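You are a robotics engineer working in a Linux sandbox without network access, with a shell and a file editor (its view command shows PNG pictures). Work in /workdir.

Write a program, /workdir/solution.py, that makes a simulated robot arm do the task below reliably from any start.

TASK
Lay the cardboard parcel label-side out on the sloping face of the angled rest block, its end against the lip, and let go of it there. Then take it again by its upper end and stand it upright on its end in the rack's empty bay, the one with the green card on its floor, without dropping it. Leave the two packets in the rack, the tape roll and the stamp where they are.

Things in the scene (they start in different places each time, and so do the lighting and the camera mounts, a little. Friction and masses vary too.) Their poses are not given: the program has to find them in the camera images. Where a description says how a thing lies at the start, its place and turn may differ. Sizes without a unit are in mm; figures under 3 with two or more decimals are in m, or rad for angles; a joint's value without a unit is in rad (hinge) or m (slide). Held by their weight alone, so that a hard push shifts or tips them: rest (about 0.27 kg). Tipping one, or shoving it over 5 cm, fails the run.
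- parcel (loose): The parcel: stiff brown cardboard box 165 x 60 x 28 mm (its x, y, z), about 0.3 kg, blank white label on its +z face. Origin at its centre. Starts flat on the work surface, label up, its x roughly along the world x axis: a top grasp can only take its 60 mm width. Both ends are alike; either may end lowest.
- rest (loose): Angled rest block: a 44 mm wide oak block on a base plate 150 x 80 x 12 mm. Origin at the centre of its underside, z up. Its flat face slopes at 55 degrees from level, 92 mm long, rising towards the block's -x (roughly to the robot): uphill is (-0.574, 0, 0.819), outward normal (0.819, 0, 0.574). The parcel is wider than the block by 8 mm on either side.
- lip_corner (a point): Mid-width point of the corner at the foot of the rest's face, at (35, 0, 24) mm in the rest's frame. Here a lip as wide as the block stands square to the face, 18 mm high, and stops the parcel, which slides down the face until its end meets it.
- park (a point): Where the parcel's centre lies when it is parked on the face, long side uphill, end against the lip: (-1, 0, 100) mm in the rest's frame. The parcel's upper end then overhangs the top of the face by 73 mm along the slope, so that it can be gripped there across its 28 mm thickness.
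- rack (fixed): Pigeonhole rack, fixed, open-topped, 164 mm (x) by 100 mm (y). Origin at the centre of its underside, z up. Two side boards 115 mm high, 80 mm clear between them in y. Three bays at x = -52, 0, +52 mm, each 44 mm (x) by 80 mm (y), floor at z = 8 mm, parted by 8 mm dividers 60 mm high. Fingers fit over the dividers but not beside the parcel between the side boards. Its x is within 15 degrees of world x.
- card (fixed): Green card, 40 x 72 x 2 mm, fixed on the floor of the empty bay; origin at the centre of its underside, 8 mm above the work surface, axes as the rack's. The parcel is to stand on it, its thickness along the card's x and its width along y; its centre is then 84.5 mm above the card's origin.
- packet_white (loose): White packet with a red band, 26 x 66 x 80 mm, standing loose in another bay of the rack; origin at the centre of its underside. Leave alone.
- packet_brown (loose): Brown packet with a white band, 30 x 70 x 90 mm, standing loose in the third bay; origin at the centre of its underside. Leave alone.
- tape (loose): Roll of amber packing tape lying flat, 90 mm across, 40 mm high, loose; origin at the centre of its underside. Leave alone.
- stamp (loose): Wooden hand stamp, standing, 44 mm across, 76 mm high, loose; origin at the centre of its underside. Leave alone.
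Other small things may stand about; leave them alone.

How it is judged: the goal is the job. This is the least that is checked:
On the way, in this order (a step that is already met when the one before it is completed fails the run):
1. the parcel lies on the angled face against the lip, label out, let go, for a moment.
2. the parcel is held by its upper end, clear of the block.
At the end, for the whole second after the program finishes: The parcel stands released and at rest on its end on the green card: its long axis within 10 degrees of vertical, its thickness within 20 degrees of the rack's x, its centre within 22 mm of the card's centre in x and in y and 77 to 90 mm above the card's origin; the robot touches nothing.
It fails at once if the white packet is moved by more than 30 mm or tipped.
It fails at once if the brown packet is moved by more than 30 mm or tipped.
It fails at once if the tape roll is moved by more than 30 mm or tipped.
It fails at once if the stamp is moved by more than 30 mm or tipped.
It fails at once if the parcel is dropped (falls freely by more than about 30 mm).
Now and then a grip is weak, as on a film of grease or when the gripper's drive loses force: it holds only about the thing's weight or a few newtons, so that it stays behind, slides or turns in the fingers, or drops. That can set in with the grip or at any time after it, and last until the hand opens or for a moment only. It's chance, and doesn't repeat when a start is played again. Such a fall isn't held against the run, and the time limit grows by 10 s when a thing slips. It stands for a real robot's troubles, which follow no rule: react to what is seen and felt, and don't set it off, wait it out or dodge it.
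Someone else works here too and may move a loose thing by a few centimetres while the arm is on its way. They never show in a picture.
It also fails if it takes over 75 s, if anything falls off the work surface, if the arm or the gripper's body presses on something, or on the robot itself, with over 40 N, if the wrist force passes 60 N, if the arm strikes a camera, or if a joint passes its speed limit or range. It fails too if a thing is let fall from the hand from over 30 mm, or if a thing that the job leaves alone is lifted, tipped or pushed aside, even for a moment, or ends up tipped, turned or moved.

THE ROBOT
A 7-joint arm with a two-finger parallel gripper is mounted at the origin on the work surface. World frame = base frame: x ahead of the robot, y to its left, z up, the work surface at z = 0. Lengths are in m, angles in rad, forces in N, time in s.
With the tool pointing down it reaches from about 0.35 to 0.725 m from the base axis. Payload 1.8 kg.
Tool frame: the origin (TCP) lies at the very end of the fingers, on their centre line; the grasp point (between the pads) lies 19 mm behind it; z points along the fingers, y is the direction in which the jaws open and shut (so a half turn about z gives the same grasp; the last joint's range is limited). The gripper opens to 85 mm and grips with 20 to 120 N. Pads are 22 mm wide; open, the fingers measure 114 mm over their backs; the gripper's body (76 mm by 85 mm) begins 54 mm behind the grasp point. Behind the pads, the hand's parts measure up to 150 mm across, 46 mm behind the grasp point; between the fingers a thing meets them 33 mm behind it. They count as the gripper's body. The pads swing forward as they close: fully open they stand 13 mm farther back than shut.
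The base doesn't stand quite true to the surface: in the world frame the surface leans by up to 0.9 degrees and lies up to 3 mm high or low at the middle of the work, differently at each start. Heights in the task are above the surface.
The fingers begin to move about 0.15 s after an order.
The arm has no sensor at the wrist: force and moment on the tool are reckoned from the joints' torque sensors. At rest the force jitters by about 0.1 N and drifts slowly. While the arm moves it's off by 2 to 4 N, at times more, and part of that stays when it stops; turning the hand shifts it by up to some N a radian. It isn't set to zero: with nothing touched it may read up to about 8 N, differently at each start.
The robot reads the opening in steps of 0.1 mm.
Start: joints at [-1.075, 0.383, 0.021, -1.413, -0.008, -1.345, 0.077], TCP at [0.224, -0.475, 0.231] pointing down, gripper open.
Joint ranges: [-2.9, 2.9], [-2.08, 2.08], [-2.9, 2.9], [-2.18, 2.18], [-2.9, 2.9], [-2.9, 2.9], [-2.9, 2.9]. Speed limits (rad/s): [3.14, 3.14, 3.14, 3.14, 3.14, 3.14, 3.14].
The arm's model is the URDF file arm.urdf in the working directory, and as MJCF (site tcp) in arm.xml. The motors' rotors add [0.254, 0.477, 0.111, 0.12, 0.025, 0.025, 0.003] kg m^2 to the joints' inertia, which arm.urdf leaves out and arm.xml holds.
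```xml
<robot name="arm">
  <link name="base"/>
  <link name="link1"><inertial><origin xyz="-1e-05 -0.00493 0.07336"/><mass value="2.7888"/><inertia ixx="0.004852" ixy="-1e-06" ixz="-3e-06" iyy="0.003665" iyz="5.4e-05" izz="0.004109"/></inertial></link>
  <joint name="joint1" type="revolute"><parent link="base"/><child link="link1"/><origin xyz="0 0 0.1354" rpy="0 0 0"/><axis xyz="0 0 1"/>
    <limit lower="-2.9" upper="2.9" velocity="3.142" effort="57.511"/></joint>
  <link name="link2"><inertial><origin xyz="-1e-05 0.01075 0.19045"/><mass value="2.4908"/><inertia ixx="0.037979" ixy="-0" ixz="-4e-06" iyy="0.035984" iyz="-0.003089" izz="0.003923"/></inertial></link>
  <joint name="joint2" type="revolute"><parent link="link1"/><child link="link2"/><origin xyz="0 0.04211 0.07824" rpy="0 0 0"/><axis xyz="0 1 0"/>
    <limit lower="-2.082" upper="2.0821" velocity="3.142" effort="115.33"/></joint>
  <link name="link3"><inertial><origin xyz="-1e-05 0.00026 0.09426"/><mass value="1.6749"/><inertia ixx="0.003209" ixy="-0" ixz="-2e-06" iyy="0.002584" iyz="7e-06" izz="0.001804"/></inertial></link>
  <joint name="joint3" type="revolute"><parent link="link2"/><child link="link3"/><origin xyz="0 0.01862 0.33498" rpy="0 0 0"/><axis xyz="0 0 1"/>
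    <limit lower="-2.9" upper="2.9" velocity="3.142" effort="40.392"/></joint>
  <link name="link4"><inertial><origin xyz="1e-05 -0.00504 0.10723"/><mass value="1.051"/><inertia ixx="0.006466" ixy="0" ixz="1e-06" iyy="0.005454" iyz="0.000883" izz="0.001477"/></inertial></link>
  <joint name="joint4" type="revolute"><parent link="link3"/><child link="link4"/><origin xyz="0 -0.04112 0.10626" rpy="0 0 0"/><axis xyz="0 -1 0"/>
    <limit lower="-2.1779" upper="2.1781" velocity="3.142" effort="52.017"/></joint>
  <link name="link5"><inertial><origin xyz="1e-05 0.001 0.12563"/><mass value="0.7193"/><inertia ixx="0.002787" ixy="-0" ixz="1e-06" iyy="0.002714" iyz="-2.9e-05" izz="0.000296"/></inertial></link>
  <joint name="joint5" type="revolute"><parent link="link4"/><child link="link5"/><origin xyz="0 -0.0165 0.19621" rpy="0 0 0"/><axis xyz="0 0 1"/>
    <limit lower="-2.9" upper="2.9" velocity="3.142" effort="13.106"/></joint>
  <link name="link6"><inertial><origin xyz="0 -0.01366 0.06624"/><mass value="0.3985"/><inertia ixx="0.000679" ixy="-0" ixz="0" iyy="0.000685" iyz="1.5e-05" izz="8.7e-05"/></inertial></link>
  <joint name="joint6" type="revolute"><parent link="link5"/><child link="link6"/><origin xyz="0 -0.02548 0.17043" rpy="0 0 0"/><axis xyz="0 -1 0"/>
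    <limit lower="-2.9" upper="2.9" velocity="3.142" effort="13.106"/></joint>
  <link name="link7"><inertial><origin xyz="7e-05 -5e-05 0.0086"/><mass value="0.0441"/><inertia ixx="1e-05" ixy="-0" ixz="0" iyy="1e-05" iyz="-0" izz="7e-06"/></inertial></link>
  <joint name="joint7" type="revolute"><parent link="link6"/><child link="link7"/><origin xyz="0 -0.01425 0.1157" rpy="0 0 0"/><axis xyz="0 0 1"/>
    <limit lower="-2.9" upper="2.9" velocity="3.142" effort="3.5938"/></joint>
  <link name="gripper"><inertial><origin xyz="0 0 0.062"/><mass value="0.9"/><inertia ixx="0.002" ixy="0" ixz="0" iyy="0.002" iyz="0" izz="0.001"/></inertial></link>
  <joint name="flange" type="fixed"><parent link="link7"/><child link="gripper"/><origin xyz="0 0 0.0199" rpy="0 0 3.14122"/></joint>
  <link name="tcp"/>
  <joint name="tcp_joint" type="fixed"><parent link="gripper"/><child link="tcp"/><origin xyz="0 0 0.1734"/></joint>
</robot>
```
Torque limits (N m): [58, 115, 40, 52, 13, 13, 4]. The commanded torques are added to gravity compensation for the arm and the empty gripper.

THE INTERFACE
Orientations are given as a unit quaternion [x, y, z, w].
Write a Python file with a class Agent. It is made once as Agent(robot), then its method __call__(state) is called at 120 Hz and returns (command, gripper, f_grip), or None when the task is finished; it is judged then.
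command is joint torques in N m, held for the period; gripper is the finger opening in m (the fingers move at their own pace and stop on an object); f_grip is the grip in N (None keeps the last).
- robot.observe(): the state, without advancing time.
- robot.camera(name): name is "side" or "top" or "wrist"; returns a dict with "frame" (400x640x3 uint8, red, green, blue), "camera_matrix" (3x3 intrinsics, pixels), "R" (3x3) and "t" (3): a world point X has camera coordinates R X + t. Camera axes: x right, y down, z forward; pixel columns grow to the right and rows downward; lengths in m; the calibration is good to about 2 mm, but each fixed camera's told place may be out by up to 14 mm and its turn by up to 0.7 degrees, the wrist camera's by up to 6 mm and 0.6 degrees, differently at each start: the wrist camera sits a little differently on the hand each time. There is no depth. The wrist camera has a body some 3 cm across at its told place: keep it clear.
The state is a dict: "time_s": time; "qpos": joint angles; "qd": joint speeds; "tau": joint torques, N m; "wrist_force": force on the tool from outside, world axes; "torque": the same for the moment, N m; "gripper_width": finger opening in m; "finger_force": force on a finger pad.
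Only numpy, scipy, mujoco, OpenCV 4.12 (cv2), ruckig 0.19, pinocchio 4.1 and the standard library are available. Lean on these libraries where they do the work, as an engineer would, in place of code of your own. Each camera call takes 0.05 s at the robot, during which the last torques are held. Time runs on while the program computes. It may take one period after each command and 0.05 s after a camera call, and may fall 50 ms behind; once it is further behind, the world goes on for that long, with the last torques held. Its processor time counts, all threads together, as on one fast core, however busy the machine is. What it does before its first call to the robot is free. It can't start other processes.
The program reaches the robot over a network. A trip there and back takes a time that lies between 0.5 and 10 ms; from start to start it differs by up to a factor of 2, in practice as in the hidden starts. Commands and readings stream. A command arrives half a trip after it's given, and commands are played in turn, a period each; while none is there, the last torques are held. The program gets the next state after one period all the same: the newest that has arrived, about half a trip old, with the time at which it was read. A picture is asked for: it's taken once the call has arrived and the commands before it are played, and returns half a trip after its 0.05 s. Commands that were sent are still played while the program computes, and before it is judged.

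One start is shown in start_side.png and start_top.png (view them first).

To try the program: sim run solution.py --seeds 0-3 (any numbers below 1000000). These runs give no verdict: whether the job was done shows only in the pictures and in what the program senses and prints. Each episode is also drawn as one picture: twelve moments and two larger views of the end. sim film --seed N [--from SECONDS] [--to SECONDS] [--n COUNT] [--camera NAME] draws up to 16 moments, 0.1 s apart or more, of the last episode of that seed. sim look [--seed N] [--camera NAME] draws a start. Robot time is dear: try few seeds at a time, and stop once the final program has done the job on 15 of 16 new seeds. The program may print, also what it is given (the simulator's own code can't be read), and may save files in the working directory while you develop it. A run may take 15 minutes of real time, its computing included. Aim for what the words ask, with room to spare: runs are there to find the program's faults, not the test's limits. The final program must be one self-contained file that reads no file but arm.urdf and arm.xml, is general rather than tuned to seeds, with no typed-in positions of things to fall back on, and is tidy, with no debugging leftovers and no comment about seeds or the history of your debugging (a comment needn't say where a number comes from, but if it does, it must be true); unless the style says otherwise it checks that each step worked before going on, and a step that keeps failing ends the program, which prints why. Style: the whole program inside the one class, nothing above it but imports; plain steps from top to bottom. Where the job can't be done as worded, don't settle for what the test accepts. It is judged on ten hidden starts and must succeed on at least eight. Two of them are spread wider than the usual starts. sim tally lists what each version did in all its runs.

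```bash
cd /workdir; ls -la; cat arm.xml; sim --help; nproc
```

View /workdir/start_side.png

View /workdir/start_top.png

```text
total 668
drwxr-xr-x  3 agent agent   4096 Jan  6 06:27 .
drwxr-xr-x 23 root  root    4096 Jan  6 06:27 ..
-rw-r--r--  1 agent agent   3451 Jan  1  1970 arm.urdf
-rw-r--r--  1 agent agent   2390 Jan  1  1970 arm.xml
drwxr-xr-x  2 agent agent   4096 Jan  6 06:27 pics
-rw-r--r--  1 agent agent 330772 Jan  1  1970 start_side.png
-rw-r--r--  1 agent agent 329486 Jan  1  1970 start_top.png
<mujoco model="arm">
  <compiler angle="radian" eulerseq="XYZ"/>
  <worldbody>
    <body name="link1" pos="0 0 0.1354" euler="0 0 0">
      <joint name="joint1" axis="0 0 1" range="-2.9 2.9" armature="0.254"/>
      <inertial pos="-1e-05 -0.00493 0.07336" mass="2.7888" fullinertia="0.004852 0.003665 0.004109 -1e-06 -3e-06 5.4e-05"/>
      <body name="link2" pos="0 0.04211 0.07824" euler="0 0 0">
        <joint name="joint2" axis="0 1 0" range="-2.082 2.0821" armature="0.477"/>
        <inertial pos="-1e-05 0.01075 0.19045" mass="2.4908" fullinertia="0.037979 0.035984 0.003923 -0 -4e-06 -0.003089"/>
        <body name="link3" pos="0 0.01862 0.33498" euler="0 0 0">
          <joint name="joint3" axis="0 0 1" range="-2.9 2.9" armature="0.111"/>
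          <inertial pos="-1e-05 0.00026 0.09426" mass="1.6749" fullinertia="0.003209 0.002584 0.001804 -0 -2e-06 7e-06"/>
          <body name="link4" pos="0 -0.04112 0.10626" euler="0 0 0">
            <joint name="joint4" axis="0 -1 0" range="-2.1779 2.1781" armature="0.12"/>
            <inertial pos="1e-05 -0.00504 0.10723" mass="1.051" fullinertia="0.006466 0.005454 0.001477 0 1e-06 0.000883"/>
            <body name="link5" pos="0 -0.0165 0.19621" euler="0 0 0">
              <joint name="joint5" axis="0 0 1" range="-2.9 2.9" armature="0.0252"/>
              <inertial pos="1e-05 0.001 0.12563" mass="0.7193" fullinertia="0.002787 0.002714 0.000296 -0 1e-06 -2.9e-05"/>
              <body name="link6" pos="0 -0.02548 0.17043" euler="0 0 0">
                <joint name="joint6" axis="0 -1 0" range="-2.9 2.9" armature="0.0246"/>
                <inertial pos="0 -0.01366 0.06624" mass="0.3985" fullinertia="0.000679 0.000685 8.7e-05 -0 0 1.5e-05"/>
                <body name="link7" pos="0 -0.01425 0.1157" euler="0 0 0">
                  <joint name="joint7" axis="0 0 1" range="-2.9 2.9" armature="0.00252"/>
                  <inertial pos="7e-05 -5e-05 0.0086" mass="0.0441" fullinertia="1e-05 1e-05 7e-06 -0 0 -0"/>
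                  <body name="gripper" pos="0 0 0.0199" euler="0 0 3.14122">
                    <inertial pos="0 0 0.062" mass="0.9" diaginertia="0.002 0.002 0.001"/>
                    <site name="tcp" pos="0 0 0.1734"/>
                  </body>
                </body>
              </body>
            </body>
          </body>
        </body>
      </body>
    </body>
  </worldbody>
</mujoco>usage: sim [-h] {run,look,film,tally} ...

positional arguments:
  {run,look,film,tally}

options:
  -h, --help            show this help message and exit
4
```

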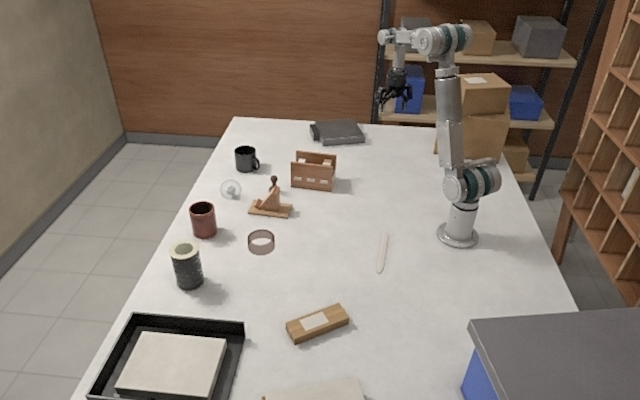

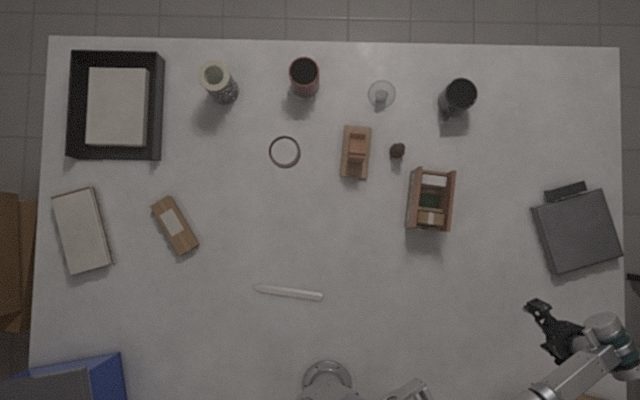

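```bash
cd /workdir; for c in run look film tally; do sim $c --help; done; sim tally; for s in 0 1 2 3 4 5; do sim look --seed $s --camera top; done; sim look --seed 0 --camera wrist; ls pics; python3 -c "import cv2,mujoco,scipy;print(cv2.__version__,mujoco.__version__,scipy.__version__)"; pip list 2>/dev/null
```

```text
usage: sim run [-h] [--seeds SEEDS] [--film] program

positional arguments:
  program

options:
  -h, --help     show this help message and exit
  --seeds SEEDS
  --film
usage: sim look [-h] [--seed SEED] [--camera CAMERA]

options:
  -h, --help       show this help message and exit
  --seed SEED
  --camera CAMERA
usage: sim film [-h] [--seed SEED] [--from START] [--to STOP] [--n N]
                [--camera CAMERA]

options:
  -h, --help       show this help message and exit
  --seed SEED
  --from START
  --to STOP
  --n N
  --camera CAMERA
usage: sim tally [-h] [program]

positional arguments:
  program

options:
  -h, --help  show this help message and exit
no runs yet
picture: /workdir/pics/look_1.png
picture: /workdir/pics/look_2.png
picture: /workdir/pics/look_3.png
picture: /workdir/pics/look_4.png
picture: /workdir/pics/look_5.png
picture: /workdir/pics/look_6.png
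picture: /workdir/pics/look_7.png
look_1.png
look_2.png
look_3.png
look_4.png
look_5.png
look_6.png
look_7.png
4.12.0 3.10.0 1.16.1
```

```bash
cd /workdir; python3 -c "
import cv2,numpy as np
I=[cv2.imread(f'pics/look_{i}.png') for i in range(1,8)]
print([i.shape for i in I])
cv2.imwrite('m.png',np.vstack([np.hstack(I[0:2]),np.hstack(I[2:4]),np.hstack(I[4:6])]))"
```

View /workdir/m.png

View /workdir/pics/look_7.png

```text
[(400, 640, 3), (400, 640, 3), (400, 640, 3), (400, 640, 3), (400, 640, 3), (400, 640, 3), (400, 640, 3)]
```

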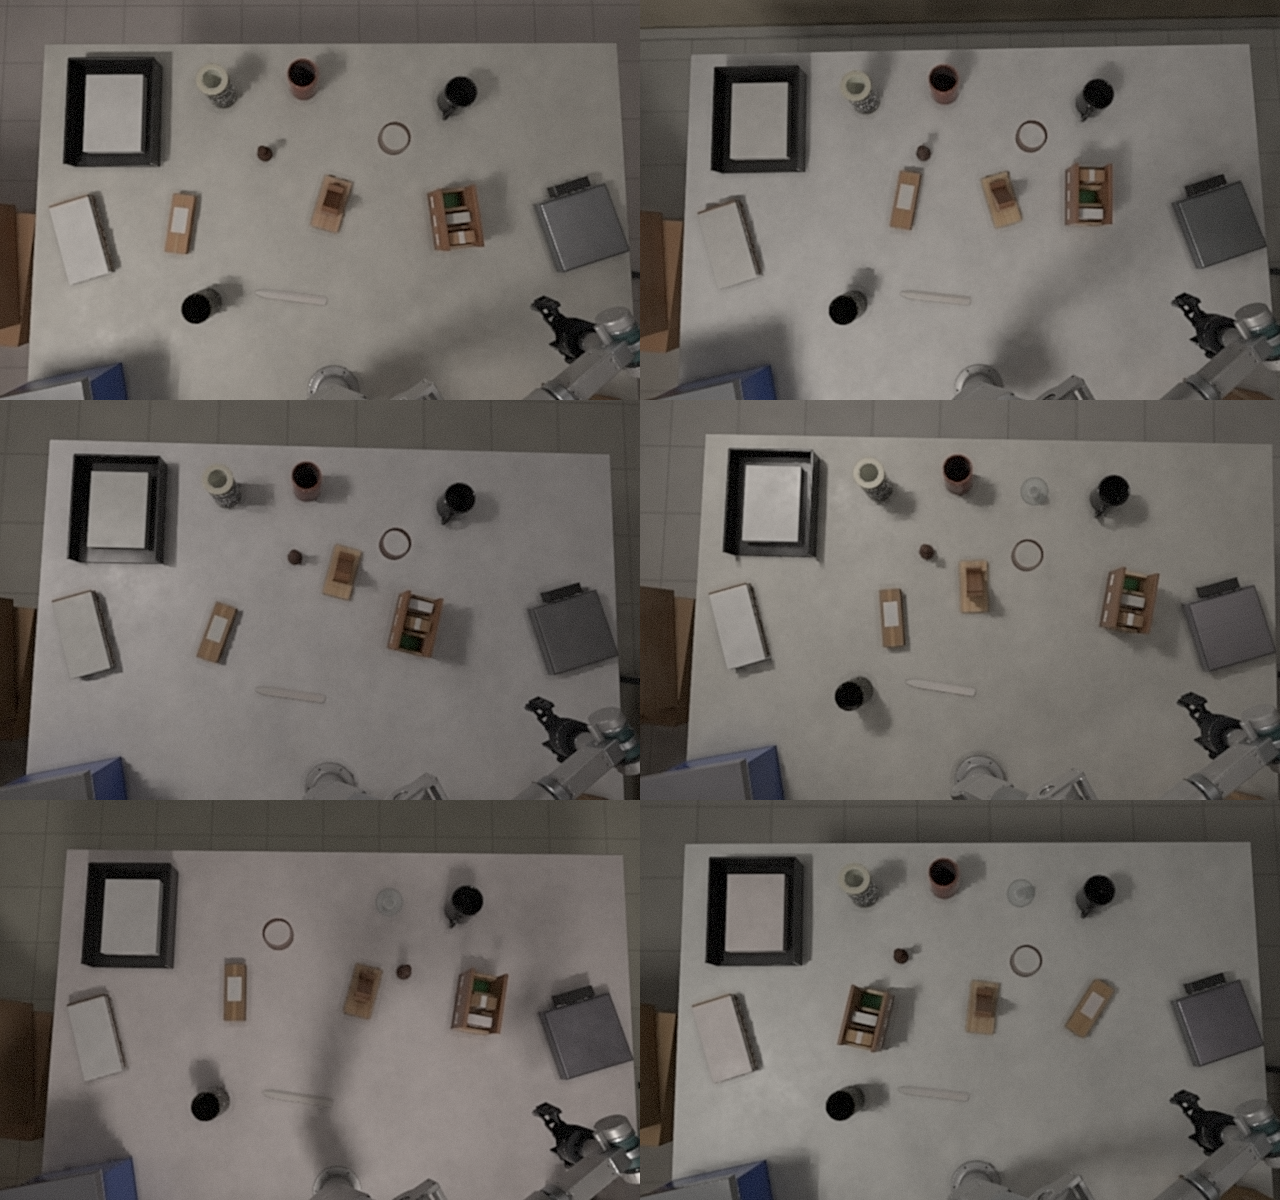

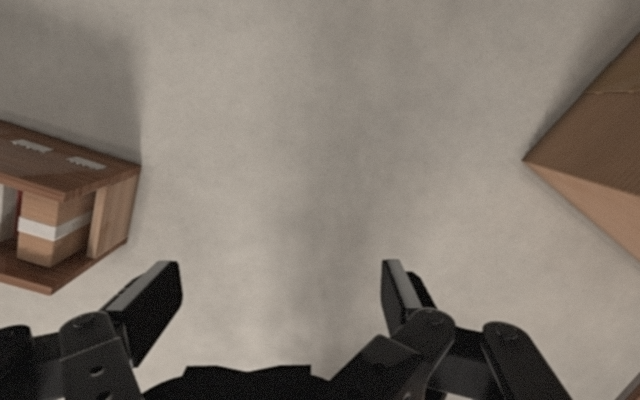

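```bash
cd /workdir; mkdir -p data; cat > probe.py <<'E'
import numpy as np, mujoco, pickle, time, os
from scipy.spatial.transform import Rotation as Rot
class Agent:
    def __init__(s, robot):
        s.robot=robot; s.m=mujoco.MjModel.from_xml_path('arm.xml'); s.d=mujoco.MjData(s.m)
        s.g=None; s.log=[]; s.pics=[]; s.I=np.zeros(7); s.open=0.085
    def fk(s,q):
        s.d.qpos[:]=q; mujoco.mj_kinematics(s.m,s.d); mujoco.mj_comPos(s.m,s.d)
        return s.d.site_xpos[0].copy(), s.d.site_xmat[0].reshape(3,3).copy()
    def ik(s,p,R,q):
        q=q.copy(); J=np.zeros((6,7))
        for i in range(40):
            pp,RR=s.fk(q); mujoco.mj_jacSite(s.m,s.d,J[:3],J[3:],0)
            e=np.r_[p-pp,Rot.from_matrix(R@RR.T).as_rotvec()]
            Ji=J.T@np.linalg.inv(J@J.T+1e-5*np.eye(6))
            n=np.zeros(7); n[2]=-.3*q[2]
            dq=Ji@e+n-Ji@J@n
            q+=dq*min(1,.4/np.abs(dq).max())
        return q
    def __call__(s,st):
        s.st=st
        if s.g is None:
            s.q=np.array(st['qpos']); s.v=np.zeros(7); s.a=np.zeros(7); s.g=s.run()
        try: next(s.g)
        except StopIteration:
            pickle.dump((s.log,s.pics),open(f'data/probe{len(os.listdir("data"))}.pk','wb')); return None
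        st=s.st;q=np.array(st['qpos']); v=np.array(st['qd'])
        s.d.qpos[:]=q; s.d.qvel[:]=s.v; mujoco.mj_forward(s.m,s.d)
        M=np.zeros((7,7)); mujoco.mj_fullM(s.m,s.d,M)
        c=s.d.qfrc_bias.copy(); s.d.qvel[:]=0; mujoco.mj_forward(s.m,s.d); c-=s.d.qfrc_bias
        e=s.q-q
        s.I+=(M@e)*2000/120
        tau=M@(s.a+500*e+36*(s.v-v))+c+s.I
        s.log.append(np.r_[st['time_s'],q,v,s.q,s.v,tau,st['tau'],st['wrist_force'],st['torque'],st['gripper_width'],st['finger_force']])
        return tau,s.open,40
    def move(s,q1,T):
        q0=s.q.copy(); n=int(T*120)
        for i in range(1,n+1):
            u=i/n; s.q=q0+(q1-q0)*(10*u**3-15*u**4+6*u**5); s.v=(q1-q0)*(30*u**2-60*u**3+30*u**4)/T; s.a=(q1-q0)*(60*u-180*u**2+120*u**3)/T**2
            yield
        for i in range(60): yield
    def snap(s,n):
        c=s.robot.camera(n); c['name']=n; c['q']=np.array(s.st['qpos']); c['tcp']=s.fk(c['q']); s.pics.append(c)
        if n=='wrist':
            p,R=c['tcp']; print('cam in tool',R.T@(-c['R'].T@c['t']-p),(R.T@c['R'].T).round(3).tolist())
        else: print(n,-c['R'].T@c['t'],c['R'].round(3).tolist())
        print(c['camera_matrix'].round(1).tolist())
    def run(s):
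        yield
        print(s.st, s.fk(s.q))
        for n in ('top','side','wrist'): s.snap(n); yield
        p0,R0=s.fk(s.q)
        Rd=Rot.from_euler('z',1.075+0.077).as_matrix()@R0
        print(Rd)
        for (x,y,z,yaw) in [(.45,-.33,.25,0),(.45,-.33,.25,-1.57),(.48,0,.25,0),(.48,0,.22,1.57),(.42,.38,.2,0)]:
            q=s.ik(np.array([x,y,z]),Rot.from_euler('z',yaw).as_matrix()@Rd,s.q)
            yield from s.move(q,1.5)
            s.snap('wrist'); yield
            s.snap('top'); yield
            s.snap('side'); yield
E
python3 -c "
import mujoco;help(mujoco.mj_fullM)"; sim run probe.py --seeds 0
```

```text
Help on built-in function mj_fullM in module mujoco._functions:

mj_fullM(...) method of pybind11_builtins.pybind11_detail_function_record_v1_system_libcpp_abi1 instance
    mj_fullM(m: mujoco._structs.MjModel, d: mujoco._structs.MjData, dst: typing.Annotated[numpy.typing.NDArray[numpy.float64], "[m, n]", "flags.writeable", "flags.c_contiguous"]) -> None

    Convert sparse inertia matrix into full (i.e. dense) matrix.

seed 0: ran (12.49 s, 0.1 s of it while the program computed)
  peaks (forces smoothed over 0.04 s; joint_speed as a share of its limit): {'wrist_N': 6.07, 'joint_speed': 1.06}
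  printed:
    {'time_s': 0.0083, 'qpos': array([-1.07150356,  0.38857228,  0.0258882 , -1.41710209, -0.00169087,
           -1.34677528,  0.07197546]), 'qd': array([-0.00034527, -0.00020368, -0.00033617,  0.00104929, -0.00215118,
            0.00040753, -0.00011302]), 'tau': array([ -1.52534616, -19.05154528,  -2.11626395,   9.22519642,
            -1.24330087,   0.09265884,   0.1449744 ]), 'wrist_force': array([ 2.05135737,  1.39675135, -3.01028105]), 'torque': array([ 0.22039901, -0.23634811,  0.06270251]), 'finger_force': 0.0, 'gripper_width': 0.085358} (array([ 0.22849026, -0.4706065 ,  0.22684542]), array([[ 0.43648219, -0.89971045,  0.00209885],
           [-0.89964128, -0.43641682,  0.01363564],
           [-0.01135215, -0.00783993, -0.99990483]]))
    top [0.43925817 0.01739373 1.22824461] [[-0.013, -1.0, -0.007], [-0.997, 0.014, -0.077], [0.077, 0.006, -0.997]]
    [[426.0, 0.0, 324.1], [0.0, 426.0, 201.9], [0.0, 0.0, 1.0]]
    side [0.37877321 1.22586348 0.99739961] [[-0.991, -0.135, 0.021], [-0.098, 0.599, -0.794], [0.094, -0.789, -0.607]]
    [[450.1, 0.0, 313.1], [0.0, 450.1, 206.9], [0.0, 0.0, 1.0]]
    cam in tool [ 0.06819097  0.02228423 -0.14262462] [[-0.001, -0.962, -0.274], [1.0, -0.001, 0.0], [-0.0, -0.274, 0.962]]
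    [[332.0, 0.0, 327.8], [0.0, 332.0, 196.4], [0.0, 0.0, 1.0]]
    [[ 0.99939378  0.03282404 -0.01160372]
     [ 0.03291189 -0.9994304   0.00746255]
     [-0.01135215 -0.00783993 -0.99990483]]
    cam in tool [ 0.06818113  0.02225459 -0.14263982] [[-0.001, -0.962, -0.274], [1.0, -0.001, 0.0], [-0.001, -0.274, 0.962]]
    [[332.0, 0.0, 327.8], [0.0, 332.0, 196.4], [0.0, 0.0, 1.0]]
    top [0.43925817 0.01739373 1.22824461] [[-0.013, -1.0, -0.007], [-0.997, 0.014, -0.077], [0.077, 0.006, -0.997]]
    [[426.0, 0.0, 324.1], [0.0, 426.0, 201.9], [0.0, 0.0, 1.0]]
    side [0.37877321 1.22586348 0.99739961] [[-0.991, -0.135, 0.021], [-0.098, 0.599, -0.794], [0.094, -0.789, -0.607]]
    [[450.1, 0.0, 313.1], [0.0, 450.1, 206.9], [0.0, 0.0, 1.0]]
    cam in tool [ 0.06825974  0.0221498  -0.14262696] [[0.001, -0.962, -0.274], [1.0, 0.001, 0.001], [-0.001, -0.274, 0.962]]
    [[332.0, 0.0, 327.8], [0.0, 332.0, 196.4], [0.0, 0.0, 1.0]]
    top [0.43925817 0.01739373 1.22824461] [[-0.013, -1.0, -0.007], [-0.997, 0.014, -0.077], [0.077, 0.006, -0.997]]
    [[426.0, 0.0, 324.1], [0.0, 426.0, 201.9], [0.0, 0.0, 1.0]]
    side [0.37877321 1.22586348 0.99739961] [[-0.991, -0.135, 0.021], [-0.098, 0.599, -0.794], [0.094, -0.789, -0.607]]
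    [[450.1, 0.0, 313.1], [0.0, 450.1, 206.9], [0.0, 0.0, 1.0]]
    cam in tool [ 0.06818152  0.02225285 -0.1426419 ] [[-0.001, -0.962, -0.274], [1.0, -0.001, 0.0], [-0.001, -0.274, 0.962]]
    [[332.0, 0.0, 327.8], [0.0, 332.0, 196.4], [0.0, 0.0, 1.0]]
    top [0.43925817 0.01739373 1.22824461] [[-0.013, -1.0, -0.007], [-0.997, 0.014, -0.077], [0.077, 0.006, -0.997]]
    [[426.0, 0.0, 324.1], [0.0, 426.0, 201.9], [0.0, 0.0, 1.0]]
    side [0.37877321 1.22586348 0.99739961] [[-0.991, -0.135, 0.021], [-0.098, 0.599, -0.794], [0.094, -0.789, -0.607]]
    [[450.1, 0.0, 313.1], [0.0, 450.1, 206.9], [0.0, 0.0, 1.0]]
    cam in tool [ 0.06818223  0.02225393 -0.14264102] [[-0.001, -0.962, -0.274], [1.0, -0.001, 0.0], [-0.001, -0.274, 0.962]]
    [[332.0, 0.0, 327.8], [0.0, 332.0, 196.4], [0.0, 0.0, 1.0]]
    top [0.43925817 0.01739373 1.22824461] [[-0.013, -1.0, -0.007], [-0.997, 0.014, -0.077], [0.077, 0.006, -0.997]]
    [[426.0, 0.0, 324.1], [0.0, 426.0, 201.9], [0.0, 0.0, 1.0]]
    side [0.37877321 1.22586348 0.99739961] [[-0.991, -0.135, 0.021], [-0.098, 0.599, -0.794], [0.094, -0.789, -0.607]]
    [[450.1, 0.0, 313.1], [0.0, 450.1, 206.9], [0.0, 0.0, 1.0]]
    cam in tool [ 0.0681806   0.02225377 -0.14264034] [[-0.001, -0.962, -0.274], [1.0, -0.001, 0.0], [-0.001, -0.274, 0.962]]
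    [[332.0, 0.0, 327.8], [0.0, 332.0, 196.4], [0.0, 0.0, 1.0]]
    top [0.43925817 0.01739373 1.22824461] [[-0.013, -1.0, -0.007], [-0.997, 0.014, -0.077], [0.077, 0.006, -0.997]]
    [[426.0, 0.0, 324.1], [0.0, 426.0, 201.9], [0.0, 0.0, 1.0]]
    side [0.37877321 1.22586348 0.99739961] [[-0.991, -0.135, 0.021], [-0.098, 0.599, -0.794], [0.094, -0.789, -0.607]]
    [[450.1, 0.0, 313.1], [0.0, 450.1, 206.9], [0.0, 0.0, 1.0]]
seed 0 drawn, picture: /workdir/pics/film_1_0.png
1 run
```

```bash
cd /workdir; python3 -c "
import cv2,numpy as np,pickle
log,pics=pickle.load(open('data/probe0.pk','rb'))
L=np.array(log)
W=[p['frame'][...,::-1] for p in pics if p['name']=='wrist']
cv2.imwrite('m.png',np.vstack([np.hstack(W[0:2]),np.hstack(W[2:4]),np.hstack(W[4:6])]))
np.set_printoptions(precision=3,suppress=True,linewidth=200)
for r in L[::20]: print('%.2f'%r[0],(r[15:22]-r[1:8])*1000,r[22:29].round(1),r[29:36].round(2),r[43:46].round(1))
"; python3 -c "import matplotlib"
```

View /workdir/m.png

View /workdir/pics/film_1_0.png

```text
0.00 [0. 0. 0. 0. 0. 0. 0.] [0. 0. 0. 0. 0. 0. 0.] [ 0.06  0.03  0.04 -0.01  0.01 -0.   -0.  ] [ 2.1  1.9 -3. ]
0.33 [ 4.231  0.148 -0.23   1.494 -4.706 -2.696 -4.792] [ 0.1  0.  -0.   0.   0.  -0.  -0.1] [ 2.3  -0.09  0.9   0.76  0.04 -0.02 -0.03] [ 1.3  0.3 -4.6]
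0.49 [  2.203   4.291   2.071  11.149   3.26   -5.936 -41.   ] [ 0.3  0.  -0.   0.1  0.  -0.1 -0.4] [ 3.71  3.71  2.09  3.52  0.35  0.31 -0.14] [-0.8  1.5 -5. ]
0.66 [  1.977   7.265 -13.167  13.398  -9.015 -21.064 -66.805] [ 0.5  0.1 -0.   0.2  0.  -0.1 -0.6] [ 1.87  5.32 -1.19  2.95 -0.53 -0.54 -0.24] [ 2.   4.1 -4.8]
0.82 [  9.629   4.309  -7.649   8.417  18.603 -16.448 -73.029] [ 0.6  0.1 -0.   0.2  0.  -0.1 -0.8] [ 4.68  5.16  0.42  2.79  0.52 -0.55 -0.32] [-2.3  0.2 -4.4]
0.99 [ -1.016   1.822 -13.152   3.02  -16.772 -11.945 -46.108] [ 0.6  0.1 -0.   0.2  0.  -0.1 -0.8] [-0.35  5.27 -3.47  2.8  -1.13 -0.67 -0.33] [ 4.1  6.  -6.3]
1.16 [  3.255   0.483   5.624   1.137  15.625   3.028 -15.68 ] [ 0.5  0.1 -0.   0.2  0.  -0.1 -0.7] [ 3.3   5.26  0.23  2.73  0.43 -0.42 -0.3 ] [-4.7 -1.4 -3.1]
1.32 [ -4.135  -0.044  -5.568  -0.287 -14.121  -2.231  17.502] [ 0.3  0.1 -0.   0.1  0.  -0.1 -0.4] [-1.91  4.81 -4.1   3.08 -1.21 -0.49 -0.23] [-0.4  4.8 -5.4]
1.49 [ 0.898 -0.394  6.251 -0.608 12.987  5.886 40.027] [ 0.1  0.  -0.   0.   0.  -0.  -0.2] [ 1.78  5.41 -0.15  2.45  0.37 -0.35 -0.16] [-3.9 -1.9 -4.9]
1.66 [-5.848 -0.931  2.655 -1.086 10.63   3.11  49.736] [ 0.  0. -0.  0.  0. -0. -0.] [-0.22  4.54 -0.93  2.7   0.13 -0.36 -0.09] [-3.7  2.2 -6.8]
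1.82 [-2.787 -1.346  8.932 -2.671  4.807  7.086 46.361] [ 0.  0. -0.  0.  0. -0. -0.] [ 2.3   4.98  1.1   2.39  0.47 -0.14 -0.05] [-2.  -0.3 -4.3]
1.99 [-6.654 -2.127  4.87  -2.822  9.171  3.179 48.364] [ 0.  0. -0.  0.  0. -0. -0.] [-0.79  3.5  -0.33  2.22  0.29 -0.3   0.01] [-2.9 -0.3 -6.7]
2.16 [-2.222 -1.936  4.582 -3.622 -4.03   5.076 48.176] [ 0.  0. -0.  0.  0. -0. -0.] [-0.08  3.32  0.06  1.9   0.11 -0.21  0.07] [-1.7  2.2 -6.1]
2.48 [ 1.402 -2.13   4.826 -5.167  3.179  2.618 51.141] [-0.  -0.  -0.  -0.   0.   0.   0.2] [ 1.81  2.62  1.32  1.08  0.6  -0.33  0.14] [-2.8  0.5 -4.7]
2.64 [-4.791 -2.834  4.565 -5.596 -4.919  3.27  62.645] [-0.  -0.  -0.  -0.   0.   0.   0.7] [-0.95  1.15  0.17  0.7   0.16 -0.38  0.26] [-1.3  0.  -4.9]
2.81 [-3.204 -3.721  4.643 -7.082 -1.516  5.132 85.454] [-0.  -0.  -0.  -0.   0.   0.   1.4] [-0.96 -0.57  0.39  0.03  0.25 -0.4   0.41] [-2.8  0.6 -5.8]
2.98 [-2.155 -5.45   4.373 -9.293 -3.78   8.083 99.673] [-0.  -0.  -0.  -0.   0.   0.   1.8] [-0.99 -3.77  0.37 -0.6   0.21 -0.4   0.54] [-0.3  4.5 -6.2]
3.14 [ -5.333  -6.697   3.957 -11.986  -0.605  11.47   84.495] [-0.  -0.  -0.  -0.   0.   0.   1.9] [-2.77 -5.6  -0.2  -1.84  0.18 -0.38  0.6 ] [-0.1  0.3 -5.4]
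3.31 [  1.168  -4.66    4.232 -13.328  -1.713  15.065  33.945] [-0.  -0.  -0.  -0.   0.   0.   1.7] [-0.11 -5.19  1.29 -2.84  0.43 -0.13  0.55] [ 2.5  2.6 -6.8]
3.48 [ -1.193  -2.387   1.486  -7.382  -5.506  17.696 -21.819] [-0.  -0.  -0.  -0.   0.   0.   1.1] [-1.05 -5.27  0.85 -2.6   0.26  0.26  0.43] [ 2.8  2.7 -4.2]
3.64 [ -1.667  -1.453   1.614  -4.343  -0.741  17.997 -78.448] [-0.  -0.  -0.  -0.   0.   0.   0.5] [-0.83 -5.    1.17 -2.77  0.32  0.5   0.26] [ 4.7  1.4 -6.4]
3.81 [   3.533   -0.328   -1.157   -1.829   -4.255    7.957 -109.634] [-0. -0. -0. -0.  0.  0.  0.] [ 0.67 -4.77  1.28 -2.78  0.27  0.45  0.11] [ 4.6  0.8 -5.3]
3.98 [  -1.266   -0.08    -2.515   -0.749   -4.778    3.62  -110.618] [-0. -0. -0. -0.  0.  0.  0.] [-2.44 -5.13 -0.31 -2.75 -0.21  0.44 -0.01] [ 4.6  2.7 -5.8]
4.14 [   4.924    0.413   -2.01    -0.477    1.858    0.765 -109.717] [-0. -0. -0. -0.  0.  0.  0.] [ 1.62 -4.43  1.54 -2.98  0.37  0.43 -0.13] [ 5.1  1.4 -4.4]
4.31 [  0.079   0.486  -2.915   0.692  -2.506  -0.531 -75.202] [-0. -0. -0. -0.  0.  0.  0.] [-0.53 -4.75  0.15 -2.7  -0.1   0.41 -0.16] [ 5.   0.9 -7.1]
4.63 [  4.216   0.052  -2.917   0.222   0.978  -0.028 -13.121] [ 0.  -0.   0.  -0.  -0.   0.  -0.1] [ 2.17 -5.95  1.07 -2.88  0.23  0.36 -0.13] [ 3.6  2.4 -4.5]
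4.80 [  2.322  -0.115   0.718  -0.355   4.831   1.711 -18.893] [ 0.3 -0.1  0.  -0.1 -0.   0.  -0.4] [ 3.96 -5.83  1.88 -2.93  0.58  0.46 -0.18] [ 2.3  0.9 -5.4]
4.97 [  0.852  -0.097 -10.119  -0.724  -3.956   2.874 -39.22 ] [ 0.5 -0.1  0.  -0.2 -0.   0.1 -0.8] [ 2.58 -6.49 -0.16 -3.    0.01  0.4  -0.26] [ 2.8  1.7 -4.9]
5.13 [  6.575   0.498  -7.498  -0.471   5.811   3.428 -54.963] [ 0.7 -0.2  0.  -0.3 -0.   0.1 -1.1] [ 4.19 -5.86  0.38 -3.45  0.43  0.38 -0.34] [ 1.6 -0.3 -4.6]
5.30 [  0.766   0.522  -9.634  -0.504 -10.261   2.186 -51.543] [ 0.8 -0.2  0.  -0.3 -0.   0.1 -1.2] [ 0.3  -5.34 -2.66 -3.38 -0.63  0.35 -0.38] [ 3.3  5.3 -6.7]
5.47 [  6.605   0.67   -3.12    0.214  -4.451   0.802 -27.002] [ 0.7 -0.2  0.  -0.3 -0.   0.1 -1. ] [ 2.34 -5.02 -0.99 -2.93 -0.24  0.47 -0.37] [-1.5  3.2 -4.5]
5.63 [-1.038  0.339  0.076  0.499 -8.999 -1.416  4.87 ] [ 0.5 -0.1  0.  -0.2 -0.   0.1 -0.7] [ 0.02 -4.54 -2.24 -2.71 -0.72  0.46 -0.31] [-2.3  2.7 -5.3]
5.80 [-1.194  0.27   2.47   0.756 -8.111 -2.592 39.625] [ 0.2 -0.1  0.  -0.1 -0.   0.  -0.3] [-0.48 -4.18 -2.08 -2.54 -0.79  0.45 -0.21] [-3.9  2.4 -6. ]
5.97 [-1.497  0.177  2.913  0.812 -1.45  -2.524 62.941] [ 0. -0.  0. -0. -0.  0. -0.] [ 0.65 -4.22 -1.17 -2.61 -0.47  0.43 -0.12] [-2.6 -1.  -4.6]
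6.13 [-1.705  0.044  3.141  0.783  0.486 -2.454 65.231] [ 0. -0.  0. -0. -0.  0. -0.] [ 1.48 -4.55 -0.49 -2.61 -0.28  0.39 -0.05] [-2.9  0.7 -6.7]
6.30 [-1.862  0.095  3.173  0.777  0.913 -2.423 65.233] [ 0. -0.  0. -0. -0.  0. -0.] [ 1.27 -4.39 -0.33 -2.56 -0.24  0.37  0.03] [-2.4  1.1 -6.4]
6.47 [-1.872  0.049  3.143  0.778  0.891 -2.464 65.234] [ 0. -0.  0. -0. -0.  0. -0.] [ 1.12 -4.38 -0.18 -2.48 -0.22  0.34  0.1 ] [-2.4  1.1 -5.2]
6.79 [-1.912  0.068  3.085  0.711  0.254 -2.408 40.985] [ 0.   0.  -0.  -0.  -0.   0.  -0.1] [ 0.97 -4.15 -0.01 -2.5  -0.21  0.32  0.11] [-3.7  1.8 -5.5]
6.96 [-1.562  0.495  3.054 -1.067 -0.433 -0.129 -4.608] [ 0.   0.  -0.  -0.  -0.   0.  -0.5] [ 1.12 -2.88  0.39 -3.07 -0.16  0.4  -0.01] [-3.6  2.  -4.8]
7.12 [  -0.624    1.79     3.098    0.41    -2.214    0.809 -115.452] [ 0.   0.  -0.  -0.1 -0.   0.1 -1.2] [ 1.38 -1.05  0.9  -2.8  -0.19  0.5  -0.29] [-3.5  1.9 -2.7]
7.29 [  -0.652    4.07     3.049    2.274   -5.457   -3.1   -163.622] [ 0.   0.  -0.  -0.1 -0.   0.1 -1.7] [ 1.27  2.4   1.24 -2.84 -0.31  0.51 -0.52] [-4.6 -2.5 -4.8]
7.46 [   1.549    6.283   -0.591    3.905   -8.33    -5.796 -139.043] [ 0.   0.  -0.  -0.1 -0.   0.1 -1.9] [ 1.44  5.14  0.9  -2.8  -0.48  0.49 -0.63] [-3.4 -1.7 -4.2]
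7.62 [  1.078   2.992  -1.186   2.131  -2.914  -3.415 -70.842] [ 0.   0.  -0.  -0.1 -0.   0.1 -1.8] [ 1.28  4.41  0.87 -2.73 -0.44  0.47 -0.61] [-2.9 -3.  -5.5]
7.79 [ 0.668  1.176 -1.175  0.894 -0.005 -1.371  2.934] [ 0.   0.  -0.  -0.1 -0.   0.1 -1.3] [ 1.34  4.43  0.81 -2.68 -0.4   0.46 -0.49] [-2.2 -4.7 -4.2]
7.96 [ 0.664  0.501 -1.184  0.579  0.435 -0.95  68.892] [ 0.   0.  -0.  -0.  -0.   0.  -0.7] [ 1.33  4.44  0.7  -2.63 -0.39  0.44 -0.32] [-3.2 -7.1 -3.8]
8.12 [  0.704   0.292  -1.193   0.474   0.33   -0.982 111.1  ] [ 0.   0.  -0.  -0.  -0.   0.  -0.1] [ 1.3   4.44  0.55 -2.59 -0.39  0.43 -0.14] [-0.6 -5.4 -3.8]
8.29 [  0.747   0.201  -1.186   0.408   0.289  -0.96  116.284] [ 0.  0. -0. -0. -0.  0. -0.] [ 1.36  4.62  0.48 -2.68 -0.38  0.4  -0.02] [-1.  -6.5 -3.5]
8.46 [  0.752   0.201  -1.185   0.411   0.286  -0.959 116.284] [ 0.  0. -0. -0. -0.  0. -0.] [ 1.34  4.62  0.36 -2.65 -0.37  0.39  0.12] [-1.  -6.5 -3.4]
8.62 [ 0.744  0.211 -1.188  0.406  0.309 -0.963 88.041] [ 0.  0. -0. -0. -0.  0. -0.] [ 1.34  4.65  0.25 -2.62 -0.38  0.37  0.17] [-1.7 -7.2 -4.7]
8.95 [ 0.816  0.236 -1.119  0.46   0.38  -0.97  10.522] [ 0.  0. -0.  0.  0. -0.  0.] [ 1.78  4.91  0.42 -2.49 -0.34  0.38  0.12] [-2.2 -6.4 -3.8]
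9.12 [ 1.023  0.716  5.289  5.599  5.621 -3.081 24.587] [ 0.2  0.1 -0.   0.1  0.  -0.   0.7] [ 3.29  5.2   1.97 -0.19  0.02  0.53  0.22] [-2.2 -8.8 -3.5]
9.28 [  0.128   3.677  -7.571  21.527   5.892 -19.765  78.086] [ 0.5  0.1 -0.   0.2  0.  -0.   1.6] [ 3.59  5.17  1.22  3.78 -0.13  0.46  0.41] [-1.4 -8.8 -4.9]
9.45 [  5.372   3.692  -6.748  15.376   7.363 -27.521 129.8  ] [ 0.8  0.2 -0.   0.3  0.  -0.   2.4] [ 4.89  4.89  1.08  3.1   0.13 -0.27  0.63] [-1.7 -7.  -5. ]
9.62 [  1.581   2.315  -6.533   9.484  14.289 -31.025 138.058] [ 0.9  0.2 -0.   0.3  0.  -0.   2.8] [ 3.6   4.96  0.46  2.75  0.43 -0.79  0.79] [-0.2 -5.2 -5.9]
9.78 [  3.155   1.712  -9.567   5.074  24.046 -10.061  90.56 ] [ 0.8  0.2 -0.   0.3  0.  -0.   2.7] [ 3.17  5.24 -0.47  2.78  0.65 -0.55  0.81] [-2.4 -5.8 -4.8]
9.95 [-1.435  0.428 -6.757  1.294  7.309 -1.089 12.243] [ 0.6  0.2 -0.   0.2  0.  -0.   2. ] [ 0.03  4.1  -2.11  2.86  0.05 -0.58  0.69] [-3.5 -0.7 -5.8]
10.12 [  3.398   0.302  -1.719  -0.167  14.871   2.027 -84.75 ] [ 0.3  0.1 -0.   0.1  0.  -0.   1.1] [ 1.62  5.16 -0.85  2.42  0.52 -0.49  0.45] [ 0.3  0.3 -6.9]
10.28 [  -4.895   -0.359    1.004   -1.042   -8.147    1.806 -151.045] [ 0.1  0.  -0.   0.   0.  -0.   0.3] [-1.86  4.75 -2.81  2.8  -0.34 -0.45  0.2 ] [-4.1  2.8 -5.6]
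10.45 [   1.619   -0.713    4.911   -1.337    6.477    3.638 -165.085] [ 0.  0. -0.  0.  0. -0.  0.] [ 3.02  4.96  0.45  2.66  0.72 -0.32  0.01] [-1.3  2.1 -5.4]
10.62 [  -6.002   -0.852    2.451   -2.116  -13.217    1.281 -159.865] [ 0.  0. -0.  0.  0. -0.  0.] [-1.38  5.   -1.78  2.42 -0.24 -0.37 -0.16] [-3.7  3.9 -4.8]
10.78 [  -1.073   -1.274    5.469   -2.355    3.029    3.06  -105.975] [ 0.  0. -0.  0.  0. -0.  0.] [ 1.47  4.55  0.35  2.2   0.56 -0.29 -0.19] [-1.9  1.  -3.7]
Traceback (most recent call last):
  File "<string>", line 1, in <module>
    import matplotlib
ModuleNotFoundError: No module named 'matplotlib'
```

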